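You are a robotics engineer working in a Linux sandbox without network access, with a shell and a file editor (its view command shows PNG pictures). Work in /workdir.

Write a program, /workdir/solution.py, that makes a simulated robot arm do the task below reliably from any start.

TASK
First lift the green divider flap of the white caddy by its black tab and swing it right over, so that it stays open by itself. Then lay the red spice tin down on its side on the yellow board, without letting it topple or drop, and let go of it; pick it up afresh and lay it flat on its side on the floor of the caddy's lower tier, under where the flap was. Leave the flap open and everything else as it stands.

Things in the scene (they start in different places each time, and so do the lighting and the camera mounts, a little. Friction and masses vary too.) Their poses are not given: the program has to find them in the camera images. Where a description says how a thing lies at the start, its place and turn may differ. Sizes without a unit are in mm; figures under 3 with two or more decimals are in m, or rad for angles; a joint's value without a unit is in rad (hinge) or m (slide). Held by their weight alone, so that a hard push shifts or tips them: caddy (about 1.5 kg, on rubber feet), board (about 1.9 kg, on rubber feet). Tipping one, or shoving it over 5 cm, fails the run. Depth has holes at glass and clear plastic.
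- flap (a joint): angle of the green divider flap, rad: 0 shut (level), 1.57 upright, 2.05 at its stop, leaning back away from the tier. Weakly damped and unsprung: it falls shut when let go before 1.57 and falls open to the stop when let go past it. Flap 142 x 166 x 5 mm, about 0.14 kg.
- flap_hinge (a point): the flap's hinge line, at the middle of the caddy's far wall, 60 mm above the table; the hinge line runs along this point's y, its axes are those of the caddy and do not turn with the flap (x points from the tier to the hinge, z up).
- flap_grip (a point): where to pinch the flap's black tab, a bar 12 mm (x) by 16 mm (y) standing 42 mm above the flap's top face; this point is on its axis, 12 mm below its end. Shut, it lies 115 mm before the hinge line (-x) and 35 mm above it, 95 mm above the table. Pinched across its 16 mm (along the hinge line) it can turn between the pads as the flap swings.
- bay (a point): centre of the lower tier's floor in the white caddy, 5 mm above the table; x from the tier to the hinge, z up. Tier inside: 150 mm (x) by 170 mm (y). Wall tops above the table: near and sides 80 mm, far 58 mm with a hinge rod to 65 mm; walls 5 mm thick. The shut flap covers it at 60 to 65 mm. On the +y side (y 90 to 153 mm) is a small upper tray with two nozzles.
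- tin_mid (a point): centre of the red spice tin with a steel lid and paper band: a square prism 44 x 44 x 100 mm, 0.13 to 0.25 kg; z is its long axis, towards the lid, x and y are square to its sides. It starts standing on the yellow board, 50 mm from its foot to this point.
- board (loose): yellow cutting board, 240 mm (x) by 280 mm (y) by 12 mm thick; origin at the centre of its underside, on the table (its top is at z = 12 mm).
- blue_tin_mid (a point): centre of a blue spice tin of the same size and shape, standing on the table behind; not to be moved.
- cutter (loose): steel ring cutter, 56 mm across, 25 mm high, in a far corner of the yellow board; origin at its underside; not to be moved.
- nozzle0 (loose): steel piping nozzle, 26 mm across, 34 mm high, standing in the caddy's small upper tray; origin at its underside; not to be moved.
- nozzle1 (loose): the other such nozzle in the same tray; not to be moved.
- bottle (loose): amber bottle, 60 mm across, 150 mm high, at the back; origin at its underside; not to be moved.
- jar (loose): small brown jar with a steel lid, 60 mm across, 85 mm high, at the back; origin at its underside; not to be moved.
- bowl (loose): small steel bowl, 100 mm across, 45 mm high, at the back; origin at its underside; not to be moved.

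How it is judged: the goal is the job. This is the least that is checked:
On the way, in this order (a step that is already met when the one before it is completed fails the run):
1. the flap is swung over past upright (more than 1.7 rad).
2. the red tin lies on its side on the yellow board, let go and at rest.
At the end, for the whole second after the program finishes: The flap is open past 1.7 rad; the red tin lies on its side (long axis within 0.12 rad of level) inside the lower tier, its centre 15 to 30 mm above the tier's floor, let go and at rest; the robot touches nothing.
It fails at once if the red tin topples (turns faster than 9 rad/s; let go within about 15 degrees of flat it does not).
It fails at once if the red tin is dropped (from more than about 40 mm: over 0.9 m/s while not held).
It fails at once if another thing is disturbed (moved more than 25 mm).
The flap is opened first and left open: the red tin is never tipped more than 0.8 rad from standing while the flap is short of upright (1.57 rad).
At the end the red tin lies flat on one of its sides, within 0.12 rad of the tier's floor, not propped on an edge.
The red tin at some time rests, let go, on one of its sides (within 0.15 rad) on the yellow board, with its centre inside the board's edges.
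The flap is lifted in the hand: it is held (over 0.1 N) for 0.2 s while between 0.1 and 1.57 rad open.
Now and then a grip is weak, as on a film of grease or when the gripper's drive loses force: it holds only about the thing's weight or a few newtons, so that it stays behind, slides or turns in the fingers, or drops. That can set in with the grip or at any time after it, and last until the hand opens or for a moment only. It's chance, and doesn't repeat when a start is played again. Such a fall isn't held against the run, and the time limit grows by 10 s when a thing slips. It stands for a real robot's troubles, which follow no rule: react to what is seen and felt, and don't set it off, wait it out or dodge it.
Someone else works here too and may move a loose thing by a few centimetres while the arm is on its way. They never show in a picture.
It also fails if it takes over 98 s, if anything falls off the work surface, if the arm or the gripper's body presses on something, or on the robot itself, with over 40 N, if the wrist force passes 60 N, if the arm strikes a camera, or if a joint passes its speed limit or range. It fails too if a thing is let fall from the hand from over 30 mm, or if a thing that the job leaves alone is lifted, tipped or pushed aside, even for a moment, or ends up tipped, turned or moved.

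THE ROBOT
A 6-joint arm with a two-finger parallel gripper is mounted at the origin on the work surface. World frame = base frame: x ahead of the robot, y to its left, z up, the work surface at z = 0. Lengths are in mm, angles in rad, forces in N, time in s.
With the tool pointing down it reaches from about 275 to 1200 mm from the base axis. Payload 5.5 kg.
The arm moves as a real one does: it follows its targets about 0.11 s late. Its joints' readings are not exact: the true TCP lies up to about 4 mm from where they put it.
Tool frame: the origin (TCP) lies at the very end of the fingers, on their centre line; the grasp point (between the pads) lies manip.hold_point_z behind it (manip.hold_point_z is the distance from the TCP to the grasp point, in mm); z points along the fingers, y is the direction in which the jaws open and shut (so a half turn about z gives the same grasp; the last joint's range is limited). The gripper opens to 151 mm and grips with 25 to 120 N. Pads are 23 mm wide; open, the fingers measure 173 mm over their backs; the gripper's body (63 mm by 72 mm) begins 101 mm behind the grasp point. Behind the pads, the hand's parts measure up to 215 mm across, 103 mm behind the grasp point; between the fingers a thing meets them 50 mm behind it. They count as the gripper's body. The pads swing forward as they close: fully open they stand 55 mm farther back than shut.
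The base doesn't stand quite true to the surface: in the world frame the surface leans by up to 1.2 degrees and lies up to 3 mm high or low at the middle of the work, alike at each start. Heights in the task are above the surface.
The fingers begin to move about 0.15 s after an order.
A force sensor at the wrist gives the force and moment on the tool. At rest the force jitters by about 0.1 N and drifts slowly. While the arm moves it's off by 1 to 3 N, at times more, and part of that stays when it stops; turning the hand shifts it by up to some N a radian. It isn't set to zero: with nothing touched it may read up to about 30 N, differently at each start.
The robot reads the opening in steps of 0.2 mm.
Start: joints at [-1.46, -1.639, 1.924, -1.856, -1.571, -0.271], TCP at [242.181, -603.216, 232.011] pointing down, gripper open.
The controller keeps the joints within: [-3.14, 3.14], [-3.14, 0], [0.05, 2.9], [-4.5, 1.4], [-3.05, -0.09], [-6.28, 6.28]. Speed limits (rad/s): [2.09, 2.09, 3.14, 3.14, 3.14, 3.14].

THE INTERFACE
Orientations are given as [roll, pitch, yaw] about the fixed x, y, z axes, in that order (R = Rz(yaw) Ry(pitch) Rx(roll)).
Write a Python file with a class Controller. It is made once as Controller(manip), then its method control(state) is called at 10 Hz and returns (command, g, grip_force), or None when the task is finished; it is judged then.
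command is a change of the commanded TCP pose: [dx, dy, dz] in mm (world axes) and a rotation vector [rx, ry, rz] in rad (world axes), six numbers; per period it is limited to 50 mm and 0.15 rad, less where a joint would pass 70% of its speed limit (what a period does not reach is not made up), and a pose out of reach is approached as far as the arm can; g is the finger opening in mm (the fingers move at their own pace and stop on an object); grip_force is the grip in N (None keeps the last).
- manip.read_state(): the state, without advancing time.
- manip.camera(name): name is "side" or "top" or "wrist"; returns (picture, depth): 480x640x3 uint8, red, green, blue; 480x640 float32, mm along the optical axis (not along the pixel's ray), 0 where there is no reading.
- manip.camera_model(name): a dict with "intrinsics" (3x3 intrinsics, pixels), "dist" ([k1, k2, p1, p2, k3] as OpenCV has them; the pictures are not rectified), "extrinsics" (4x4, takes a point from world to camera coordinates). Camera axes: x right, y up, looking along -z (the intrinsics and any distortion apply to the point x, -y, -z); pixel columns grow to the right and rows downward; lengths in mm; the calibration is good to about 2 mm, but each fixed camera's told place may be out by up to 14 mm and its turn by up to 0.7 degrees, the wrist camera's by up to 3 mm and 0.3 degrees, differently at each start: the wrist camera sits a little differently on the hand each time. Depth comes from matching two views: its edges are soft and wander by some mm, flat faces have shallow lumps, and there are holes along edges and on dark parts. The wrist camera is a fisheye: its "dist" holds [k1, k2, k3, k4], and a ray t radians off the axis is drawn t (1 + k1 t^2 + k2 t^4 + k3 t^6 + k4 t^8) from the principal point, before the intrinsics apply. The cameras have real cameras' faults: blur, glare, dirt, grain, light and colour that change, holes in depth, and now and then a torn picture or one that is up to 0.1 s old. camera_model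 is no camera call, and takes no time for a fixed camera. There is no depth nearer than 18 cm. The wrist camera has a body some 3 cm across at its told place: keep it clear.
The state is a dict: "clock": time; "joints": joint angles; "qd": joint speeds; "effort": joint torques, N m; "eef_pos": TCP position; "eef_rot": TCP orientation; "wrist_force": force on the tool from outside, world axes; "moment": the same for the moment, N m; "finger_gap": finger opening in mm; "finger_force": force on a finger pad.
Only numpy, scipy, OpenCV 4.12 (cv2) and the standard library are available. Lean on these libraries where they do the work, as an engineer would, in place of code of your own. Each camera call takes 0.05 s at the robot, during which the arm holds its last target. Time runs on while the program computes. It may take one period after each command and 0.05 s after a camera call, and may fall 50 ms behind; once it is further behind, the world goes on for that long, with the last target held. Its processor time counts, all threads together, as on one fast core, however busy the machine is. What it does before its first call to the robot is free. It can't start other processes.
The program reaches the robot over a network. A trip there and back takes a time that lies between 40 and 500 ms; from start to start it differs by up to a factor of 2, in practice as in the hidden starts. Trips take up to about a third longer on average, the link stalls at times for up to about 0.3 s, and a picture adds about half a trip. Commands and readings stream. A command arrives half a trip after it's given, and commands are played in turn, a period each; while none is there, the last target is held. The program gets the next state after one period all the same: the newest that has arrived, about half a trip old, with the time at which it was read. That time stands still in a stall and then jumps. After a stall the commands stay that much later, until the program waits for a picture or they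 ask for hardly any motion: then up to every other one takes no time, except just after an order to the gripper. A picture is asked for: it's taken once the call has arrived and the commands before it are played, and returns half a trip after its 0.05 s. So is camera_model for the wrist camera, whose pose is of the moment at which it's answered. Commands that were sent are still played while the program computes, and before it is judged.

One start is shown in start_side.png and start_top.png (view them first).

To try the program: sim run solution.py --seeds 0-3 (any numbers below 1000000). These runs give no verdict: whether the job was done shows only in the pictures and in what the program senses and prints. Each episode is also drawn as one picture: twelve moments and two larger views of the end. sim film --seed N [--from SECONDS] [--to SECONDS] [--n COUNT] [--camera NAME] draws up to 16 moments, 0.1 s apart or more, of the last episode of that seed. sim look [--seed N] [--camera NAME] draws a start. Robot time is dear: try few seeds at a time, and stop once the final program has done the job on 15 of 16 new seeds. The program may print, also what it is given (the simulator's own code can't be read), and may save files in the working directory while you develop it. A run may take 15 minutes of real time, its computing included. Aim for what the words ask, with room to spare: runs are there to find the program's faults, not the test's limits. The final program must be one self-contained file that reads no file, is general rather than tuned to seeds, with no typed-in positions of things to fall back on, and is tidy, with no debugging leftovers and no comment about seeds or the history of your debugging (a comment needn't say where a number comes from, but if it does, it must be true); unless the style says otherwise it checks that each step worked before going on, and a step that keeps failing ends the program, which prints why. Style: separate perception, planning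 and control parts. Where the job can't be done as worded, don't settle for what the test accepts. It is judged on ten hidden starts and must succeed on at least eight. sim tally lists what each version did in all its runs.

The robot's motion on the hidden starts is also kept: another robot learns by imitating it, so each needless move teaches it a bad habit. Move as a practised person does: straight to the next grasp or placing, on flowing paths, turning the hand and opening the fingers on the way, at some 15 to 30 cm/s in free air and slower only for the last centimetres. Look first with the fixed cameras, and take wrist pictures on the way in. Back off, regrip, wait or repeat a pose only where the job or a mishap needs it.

View /workdir/start_side.png

View /workdir/start_top.png

```bash
cd /workdir; ls -la; sim --help; sim run --help; sim look --help; sim film --help; nproc; python3 -c "import numpy, scipy, cv2; print(numpy.__version__, scipy.__version__)"; python3 -c "import matplotlib"
```

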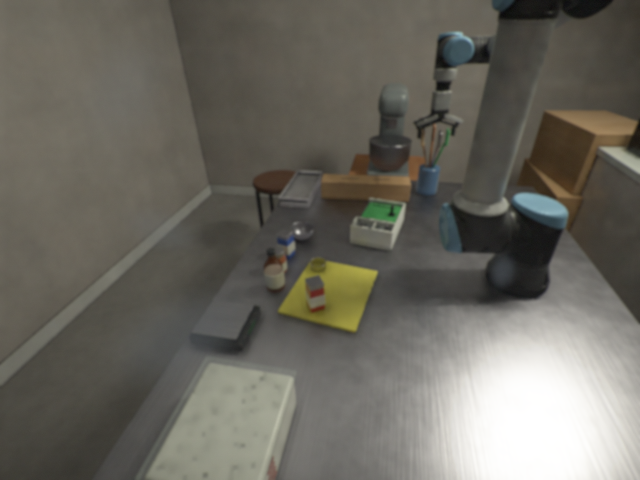

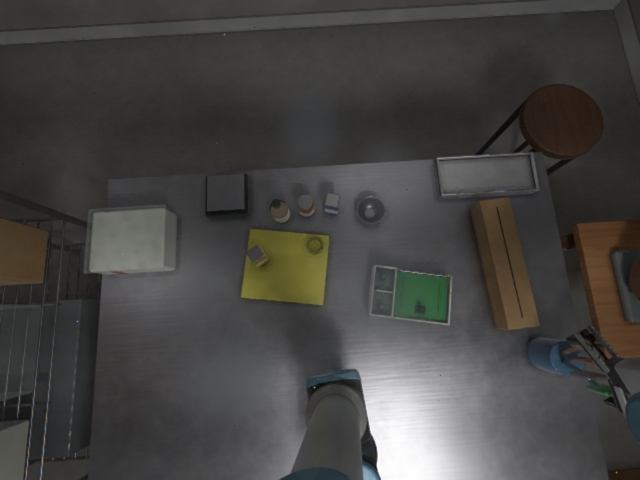

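```text
total 592
drwxr-xr-x  3 agent agent   4096 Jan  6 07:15 .
drwxr-xr-x 23 root  root    4096 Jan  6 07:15 ..
drwxr-xr-x  2 agent agent   4096 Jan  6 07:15 pics
-rw-r--r--  1 agent agent 298139 Jan  1  1970 start_side.png
-rw-r--r--  1 agent agent 294506 Jan  1  1970 start_top.png
usage: sim [-h] {run,look,film,tally} ...

positional arguments:
  {run,look,film,tally}

options:
  -h, --help            show this help message and exit
usage: sim run [-h] [--seeds SEEDS] [--film] program

positional arguments:
  program

options:
  -h, --help     show this help message and exit
  --seeds SEEDS
  --film
usage: sim look [-h] [--seed SEED] [--camera CAMERA]

options:
  -h, --help       show this help message and exit
  --seed SEED
  --camera CAMERA
usage: sim film [-h] [--seed SEED] [--from START] [--to STOP] [--n N]
                [--camera CAMERA]

options:
  -h, --help       show this help message and exit
  --seed SEED
  --from START
  --to STOP
  --n N
  --camera CAMERA
4
2.3.5 1.16.1
Traceback (most recent call last):
  File "<string>", line 1, in <module>
    import matplotlib
ModuleNotFoundError: No module named 'matplotlib'
```

```bash
cd /workdir; sim look --seed 1 --camera top; sim look --seed 2 --camera top; sim look --seed 3 --camera top;  sim look --seed 1 --camera wrist; sim tally; ls pics
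```

```text
picture: /workdir/pics/look_1.png
picture: /workdir/pics/look_2.png
picture: /workdir/pics/look_3.png
picture: /workdir/pics/look_4.png
no runs yet
look_1.png
look_2.png
look_3.png
look_4.png
```

```bash
cd /workdir; python3 -c "
import cv2,numpy as np
a=[cv2.imread(f'pics/look_{i}.png') for i in range(1,5)]
print([x.shape for x in a])
cv2.imwrite('m.png',np.vstack([np.hstack(a[:2]),np.hstack(a[2:])]))"
```

View /workdir/m.png

```text
[(480, 640, 3), (480, 640, 3), (480, 640, 3), (480, 640, 3)]
```

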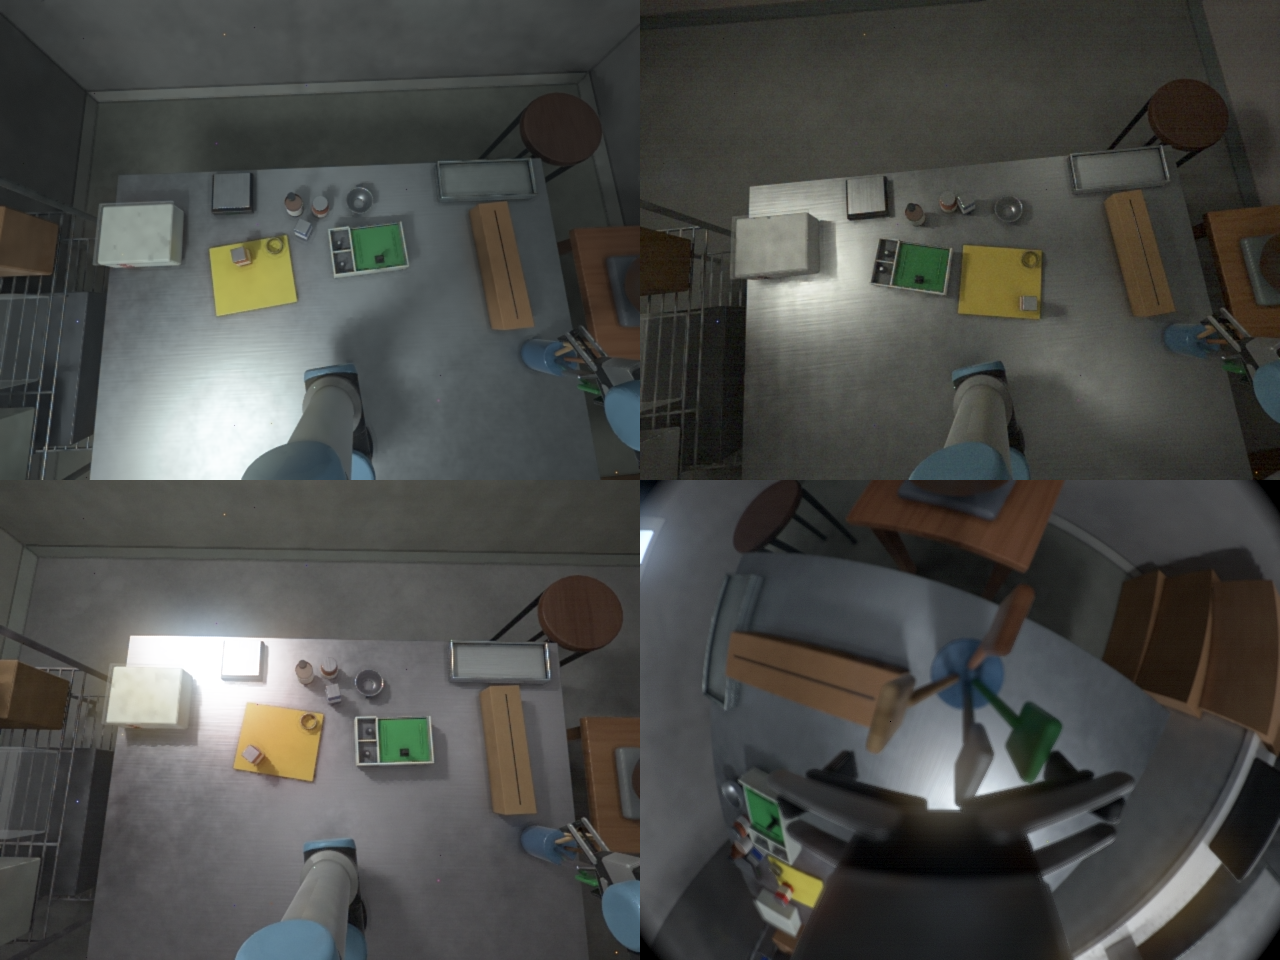

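```bash
cd /workdir; mkdir -p data; cat > probe0.py <<'E'
import numpy as np, pickle, os, glob
class Controller:
    def __init__(s,m): s.m=m
    def control(s,st):
        m=s.m
        d={'state':st,'hp':m.hold_point_z}
        for c in ('top','side','wrist'):
            d[c]=m.camera(c)+(m.camera_model(c),)
            print(c,m.read_state()['clock'])
        n=len(glob.glob('/workdir/data/p0_*'))
        pickle.dump(d,open(f'/workdir/data/p0_{os.getpid()}_{np.random.randint(1e6)}.pkl','wb'))
        np.set_printoptions(precision=4,suppress=True)
        print(st,m.hold_point_z,[a for a in dir(m) if a[0]!='_'])
        for c in ('top','side','wrist'): print(c,d[c][2])
        return None
E
time sim run probe0.py --seeds 0-1; ls -l data
```

```text
seed 0: ran (1.83 s)
  peaks (forces smoothed over 0.04 s; joint_speed as a share of its limit): {'wrist_N': 0.03, 'joint_speed': 0.0}
  printed:
    top 0.1083
    side 0.2583
    wrist 0.5083
    {'clock': 0.0, 'joints': array([-1.46  , -1.6387,  1.9242, -1.8563, -1.5708, -0.2711]), 'qd': array([ 0.0014, -0.0009, -0.002 , -0.0007, -0.0017,  0.0001]), 'effort': array([ -0.5334, -40.1372, -47.2357,  -4.5723,  -0.0343,   0.0126]), 'eef_pos': array([ 242.164 , -603.1924,  231.988 ]), 'eef_rot': array([-3.1416,  0.    , -1.189 ]), 'wrist_force': array([ 2.3217,  4.3268, -7.2387]), 'moment': array([ 0.1407, -0.0095,  0.0401]), 'finger_force': 0.0, 'finger_gap': 150.809} 18.0 ['Unreachable', 'camera', 'camera_model', 'hold_point_z', 'read_state']
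    top {'intrinsics': array([[348.2933,   0.    , 329.14  ],
           [  0.    , 348.2933, 239.0267],
           [  0.    ,   0.    ,   1.    ]]), 'dist': array([0., 0., 0., 0., 0.]), 'extrinsics': array([[   -0.0314,    -0.9995,    -0.007 ,    28.6417],
           [    0.9763,    -0.0322,     0.2141,  -658.5879],
           [   -0.2142,    -0.0001,     0.9768, -1087.2699],
           [    0.    ,     0.    ,     0.    ,     1.    ]])}
    side {'intrinsics': array([[334.8571,   0.    , 323.7857],
           [  0.    , 334.8571, 239.5   ],
           [  0.    ,   0.    ,   1.    ]]), 'dist': array([-0.0212,  0.    ,  0.    ,  0.    ,  0.    ]), 'extrinsics': array([[   -0.9745,    -0.2243,     0.0094,   637.9196],
           [    0.1311,    -0.5345,     0.8349,  -140.8459],
           [   -0.1822,     0.8149,     0.5503, -1076.4859],
           [    0.    ,     0.    ,     0.    ,     1.    ]])}
    wrist {'intrinsics': array([[246.688,   0.   , 319.104],
           [  0.   , 246.68 , 249.38 ],
           [  0.   ,   0.   ,   1.   ]]), 'dist': array([-0.0226,  0.0027, -0.0017, -0.    ]), 'extrinsics': array([[  -0.9278,   -0.3731,    0.0005,   -6.0687],
           [   0.3558,   -0.8851,   -0.2999, -559.8697],
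           [   0.1123,   -0.2781,    0.954 , -655.1518],
           [   0.    ,    0.    ,    0.    ,    1.    ]])}
seed 1: ran (1.8 s)
  peaks (forces smoothed over 0.04 s; joint_speed as a share of its limit): {'wrist_N': 0.03, 'joint_speed': 0.0}
  printed:
    top 0.1167
    side 0.2583
    wrist 0.475
    {'clock': 0.0, 'joints': array([-1.46  , -1.6387,  1.9242, -1.8563, -1.5708, -0.271 ]), 'qd': array([ 0.    ,  0.    , -0.0017,  0.0001,  0.0021,  0.0018]), 'effort': array([ -0.5266, -40.1786, -47.22  ,  -4.5676,   0.0006,   0.0293]), 'eef_pos': array([ 242.188 , -603.2197,  232.0015]), 'eef_rot': array([-3.1416, -0.    , -1.189 ]), 'wrist_force': array([ 0.6069, -4.2214, -1.8692]), 'moment': array([0.0157, 0.0039, 0.0058]), 'finger_force': 0.0, 'finger_gap': 150.809} 18.0 ['Unreachable', 'camera', 'camera_model', 'hold_point_z', 'read_state']
    top {'intrinsics': array([[348.2933,   0.    , 329.14  ],
           [  0.    , 348.2933, 239.0267],
           [  0.    ,   0.    ,   1.    ]]), 'dist': array([0., 0., 0., 0., 0.]), 'extrinsics': array([[   -0.0399,    -0.999 ,    -0.019 ,    59.2824],
           [    0.9741,    -0.0431,     0.2221,  -643.0479],
           [   -0.2227,    -0.0096,     0.9748, -1101.4283],
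           [    0.    ,     0.    ,     0.    ,     1.    ]])}
    side {'intrinsics': array([[334.8571,   0.    , 323.7857],
           [  0.    , 334.8571, 239.5   ],
           [  0.    ,   0.    ,   1.    ]]), 'dist': array([-0.0212,  0.    ,  0.    ,  0.    ,  0.    ]), 'extrinsics': array([[   -0.9805,    -0.1944,    -0.0273,   640.9051],
           [    0.0853,    -0.5473,     0.8326,  -112.2205],
           [   -0.1768,     0.814 ,     0.5533, -1099.7471],
           [    0.    ,     0.    ,     0.    ,     1.    ]])}
    wrist {'intrinsics': array([[246.688,   0.   , 319.104],
           [  0.   , 246.68 , 249.38 ],
           [  0.   ,   0.   ,   1.   ]]), 'dist': array([-0.0226,  0.0027, -0.0017, -0.    ]), 'extrinsics': array([[  -0.9278,   -0.3731,    0.0005,   -6.0744],
           [   0.3558,   -0.8851,   -0.2999, -559.8688],
           [   0.1123,   -0.2781,    0.954 , -655.153 ],
           [   0.    ,    0.    ,    0.    ,    1.    ]])}
2 run
total 12608
-rw-r--r-- 1 agent agent 6453357 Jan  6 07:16 p0_1126_78739.pkl
-rw-r--r-- 1 agent agent 6453357 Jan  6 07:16 p0_1128_850983.pkl

real	0m3.903s
user	0m0.021s
sys	0m0.010s
```

```bash
cd /workdir; cat > u.py <<'E'
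import numpy as np, cv2, pickle, glob
from scipy.spatial.transform import Rotation as Ro
np.set_printoptions(precision=3,suppress=True,linewidth=160)
def cloud(dep,mod,fish):
    K=mod['intrinsics'];u,v=np.meshgrid(np.arange(640.),np.arange(480.))
    p=np.stack([u,v],-1).reshape(-1,1,2)
    if fish:
        x=(u-K[0,2])/K[0,0];y=(v-K[1,2])/K[1,1];r=np.hypot(x,y)+1e-9
        t=np.linspace(0,1.55,500);k=mod['dist'];rd=t*(1+k[0]*t**2+k[1]*t**4+k[2]*t**6+k[3]*t**8)
        s=np.tan(np.interp(r,rd,t))/r; n=np.stack([x*s,y*s],-1)
    else: n=cv2.undistortPoints(p,K,mod['dist']).reshape(480,640,2)
    c=np.stack([n[...,0]*dep,-n[...,1]*dep,-dep],-1)
    T=np.linalg.inv(mod['extrinsics'])
    return c@T[:3,:3].T+T[:3,3]
def hv(P,dep,lo=-20,hi=130):
    im=cv2.applyColorMap(np.clip((P[...,2]-lo)/(hi-lo)*255,0,255).astype(np.uint8),cv2.COLORMAP_TURBO);im[dep==0]=0;return im
E
python3 -c "
from u import *
d=pickle.load(open(sorted(glob.glob('data/p0*'))[0],'rb'))
rows=[]
for c,box in (('top',(220,160,480,355)),('side',(220,160,480,355)),('wrist',(0,0,640,480))):
    im,dep,mod=d[c];P=cloud(dep,mod,c=='wrist')
    print(c,np.linalg.inv(mod['extrinsics'])[:3,3])
    a=[im[...,::-1],hv(P,dep,hi=130 if c!='wrist' else 400)]
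    rows.append(np.hstack([cv2.resize(x[box[1]:box[3],box[0]:box[2]],(800,600),interpolation=cv2.INTER_NEAREST) for x in a]))
cv2.imwrite('m.png',np.vstack(rows))
T=np.eye(4);T[:3,:3]=Ro.from_euler('xyz',d['state']['eef_rot']).as_matrix();T[:3,3]=d['state']['eef_pos']
print(np.linalg.inv(T)@np.linalg.inv(d['wrist'][2]['extrinsics']))
print(T)
"
```

View /workdir/m.png

```text
top [ 410.993    7.345 1203.223]
side [443.927 944.968 703.963]
wrist [ 267.151 -680.001  457.104]
[[   0.001    0.954    0.3     80.579]
 [   1.      -0.      -0.001    5.432]
 [  -0.       0.3     -0.954 -225.119]
 [   0.       0.       0.       1.   ]]
[[   0.373   -0.928   -0.     242.164]
 [  -0.928   -0.373    0.    -603.192]
 [  -0.      -0.      -1.     231.988]
 [   0.       0.       0.       1.   ]]
```

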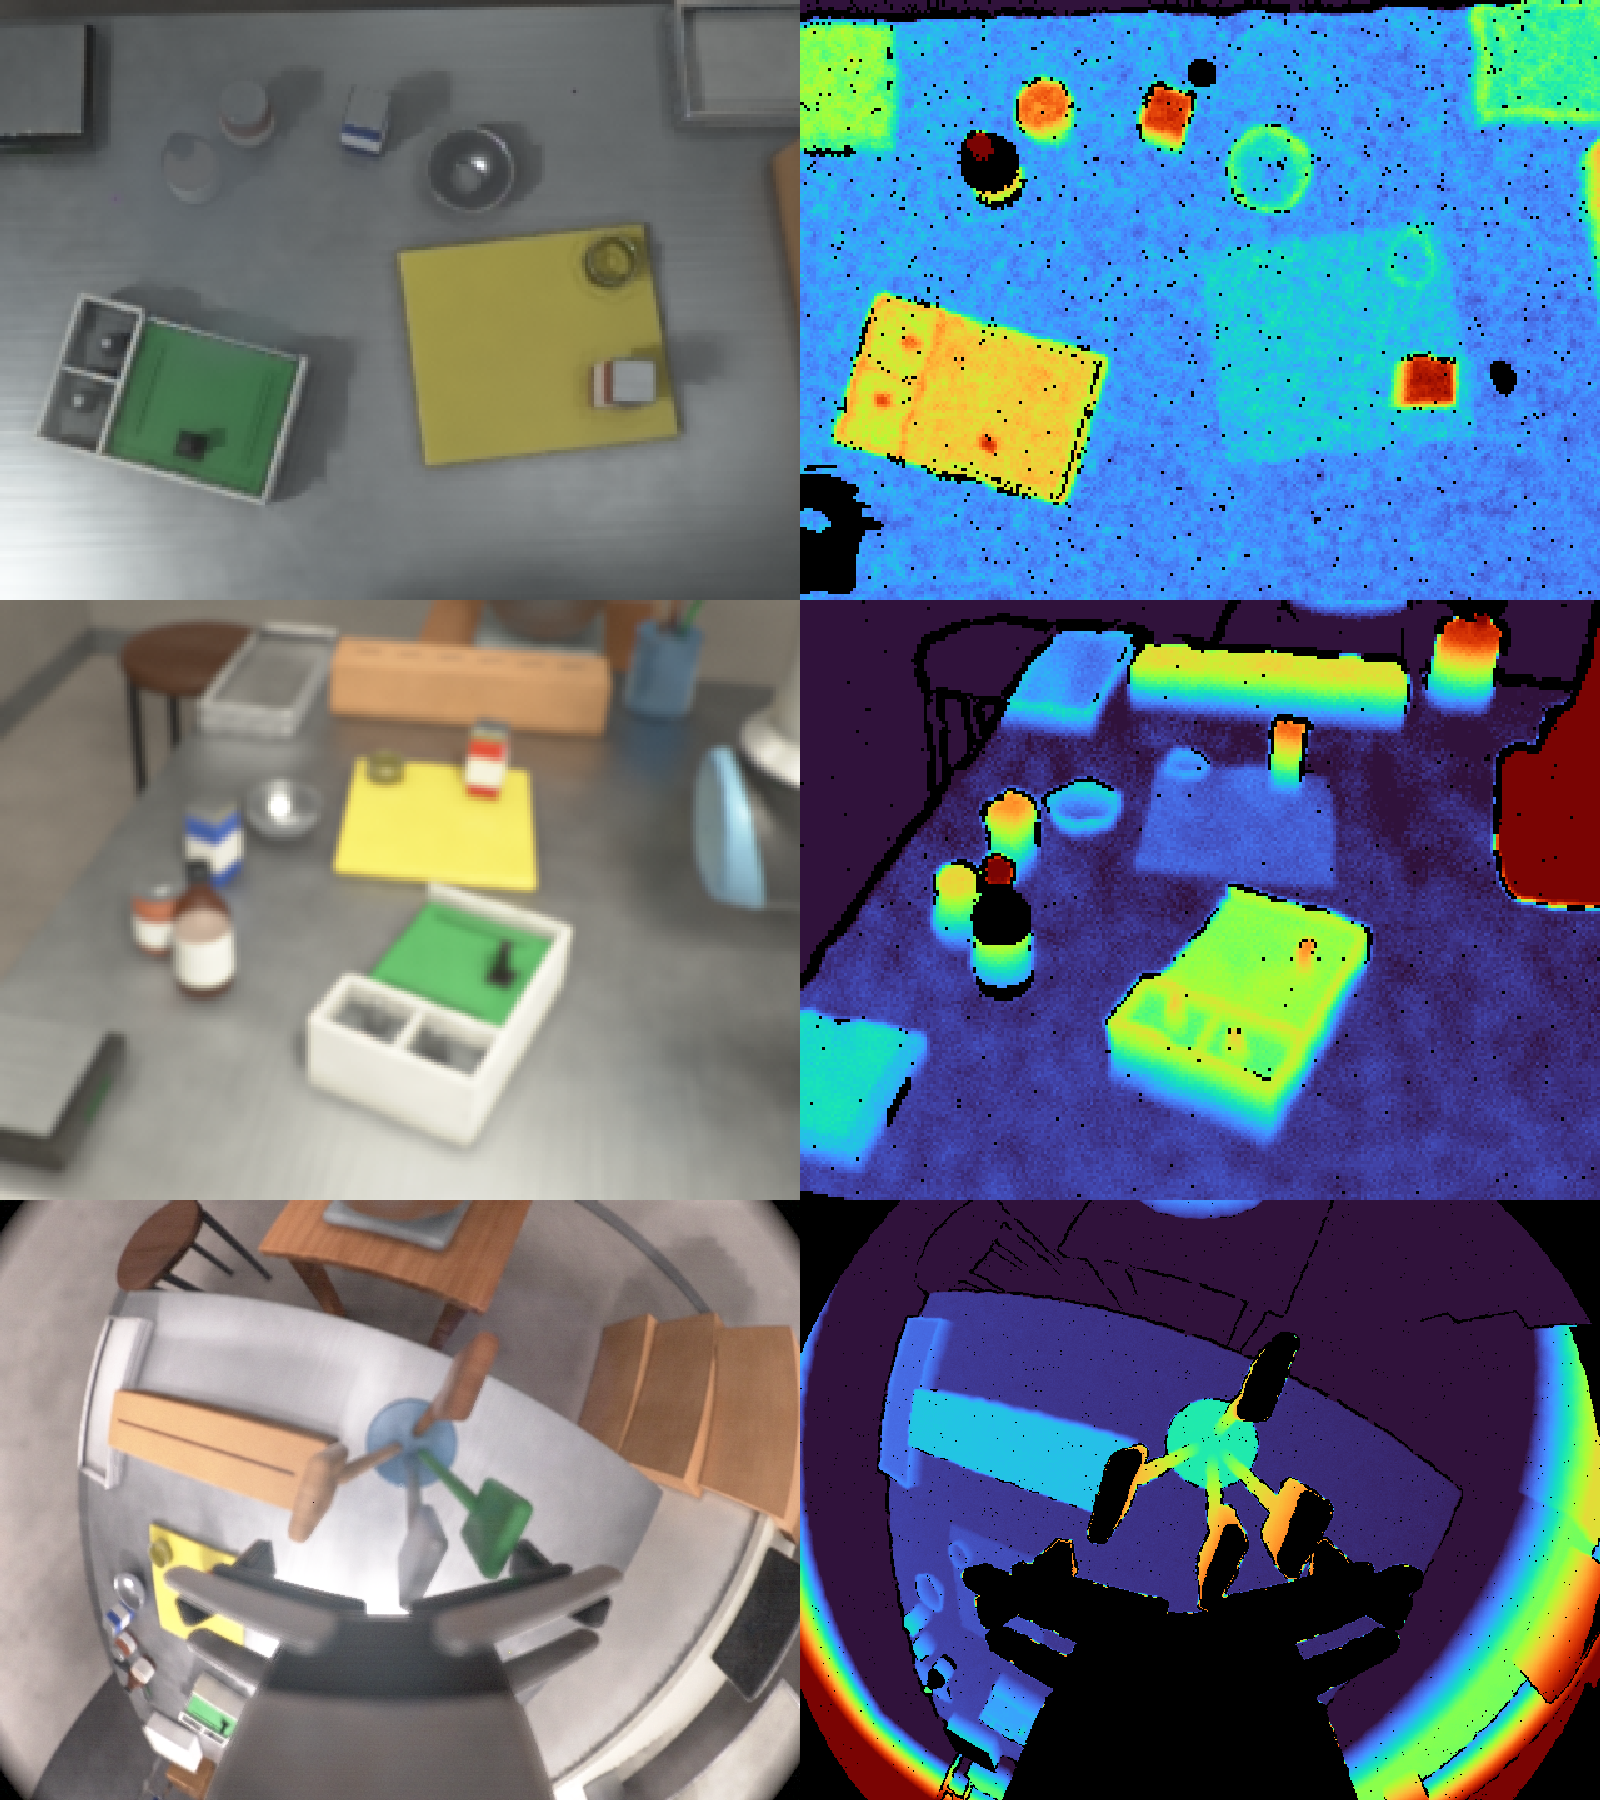

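```bash
cd /workdir; python3 -c "
from u import *
def fk(q,d,a):
    T=np.eye(4);al=[np.pi/2,0,0,np.pi/2,-np.pi/2,0]
    for i in range(6):
        c,s=np.cos(q[i]),np.sin(q[i]);ca,sa=np.cos(al[i]),np.sin(al[i])
        T=T@np.array([[c,-s*ca,s*sa,a[i]*c],[s,c*ca,-c*sa,a[i]*s],[0,sa,ca,d[i]],[0,0,0,1]])
    return T
q=[-1.46, -1.6387, 1.9242, -1.8563, -1.5708, -0.2711]
print(fk(q,[180.7,0,0,174.15,119.85,116.55],[0,-612.7,-571.55,0,0,0]))
print(fk(q,[162.5,0,0,133.3,99.7,99.6],[0,-425,-392.2,0,0,0]))
print(fk(q,[127.3,0,0,163.9,115.7,92.2],[0,-612,-572.3,0,0,0]))
for f in sorted(glob.glob('data/p0*')):
  d=pickle.load(open(f,'rb'))
  im,dep,mod=d['wrist'];P=cloud(dep,mod,True)[dep>0]
  P=P[(P[:,2]>60)&(P[:,0]>0)&(P[:,0]<900)&(P[:,1]<-300)&(P[:,1]>-900)]
  G=np.zeros((450,300));np.maximum.at(G,(((900-P[:,0])/2).astype(int),((-300-P[:,1])/2).astype(int)),P[:,2])
  g=cv2.applyColorMap(np.clip(G/400*255,0,255).astype(np.uint8),cv2.COLORMAP_TURBO)
  for s in (-1,0,1): cv2.circle(g,(int((-300+603+s*.373*80)/2),int((900-242+s*.928*80)/2)),3,(255,255,255),-1)
  cv2.imwrite('m.png',cv2.resize(g,None,fx=2,fy=2))
  print(P[:,2].max(), np.median(P[(P[:,2]<110)&(P[:,0]>420),2]))
"
```

View /workdir/m.png

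```text
[[   0.928    0.373    0.    -242.375]
 [   0.373   -0.928    0.     603.594]
 [   0.      -0.      -1.     514.469]
 [   0.       0.       0.       1.   ]]
[[   0.928    0.373    0.    -181.928]
 [   0.373   -0.928    0.     429.707]
 [   0.      -0.      -1.     376.463]
 [   0.       0.       0.       1.   ]]
[[   0.928    0.373    0.    -231.814]
 [   0.373   -0.928    0.     601.365]
 [   0.      -0.      -1.     484.509]
 [   0.       0.       0.       1.   ]]
339.25495201295615 91.16594851240177
346.2127118189424 88.6505092516166
```

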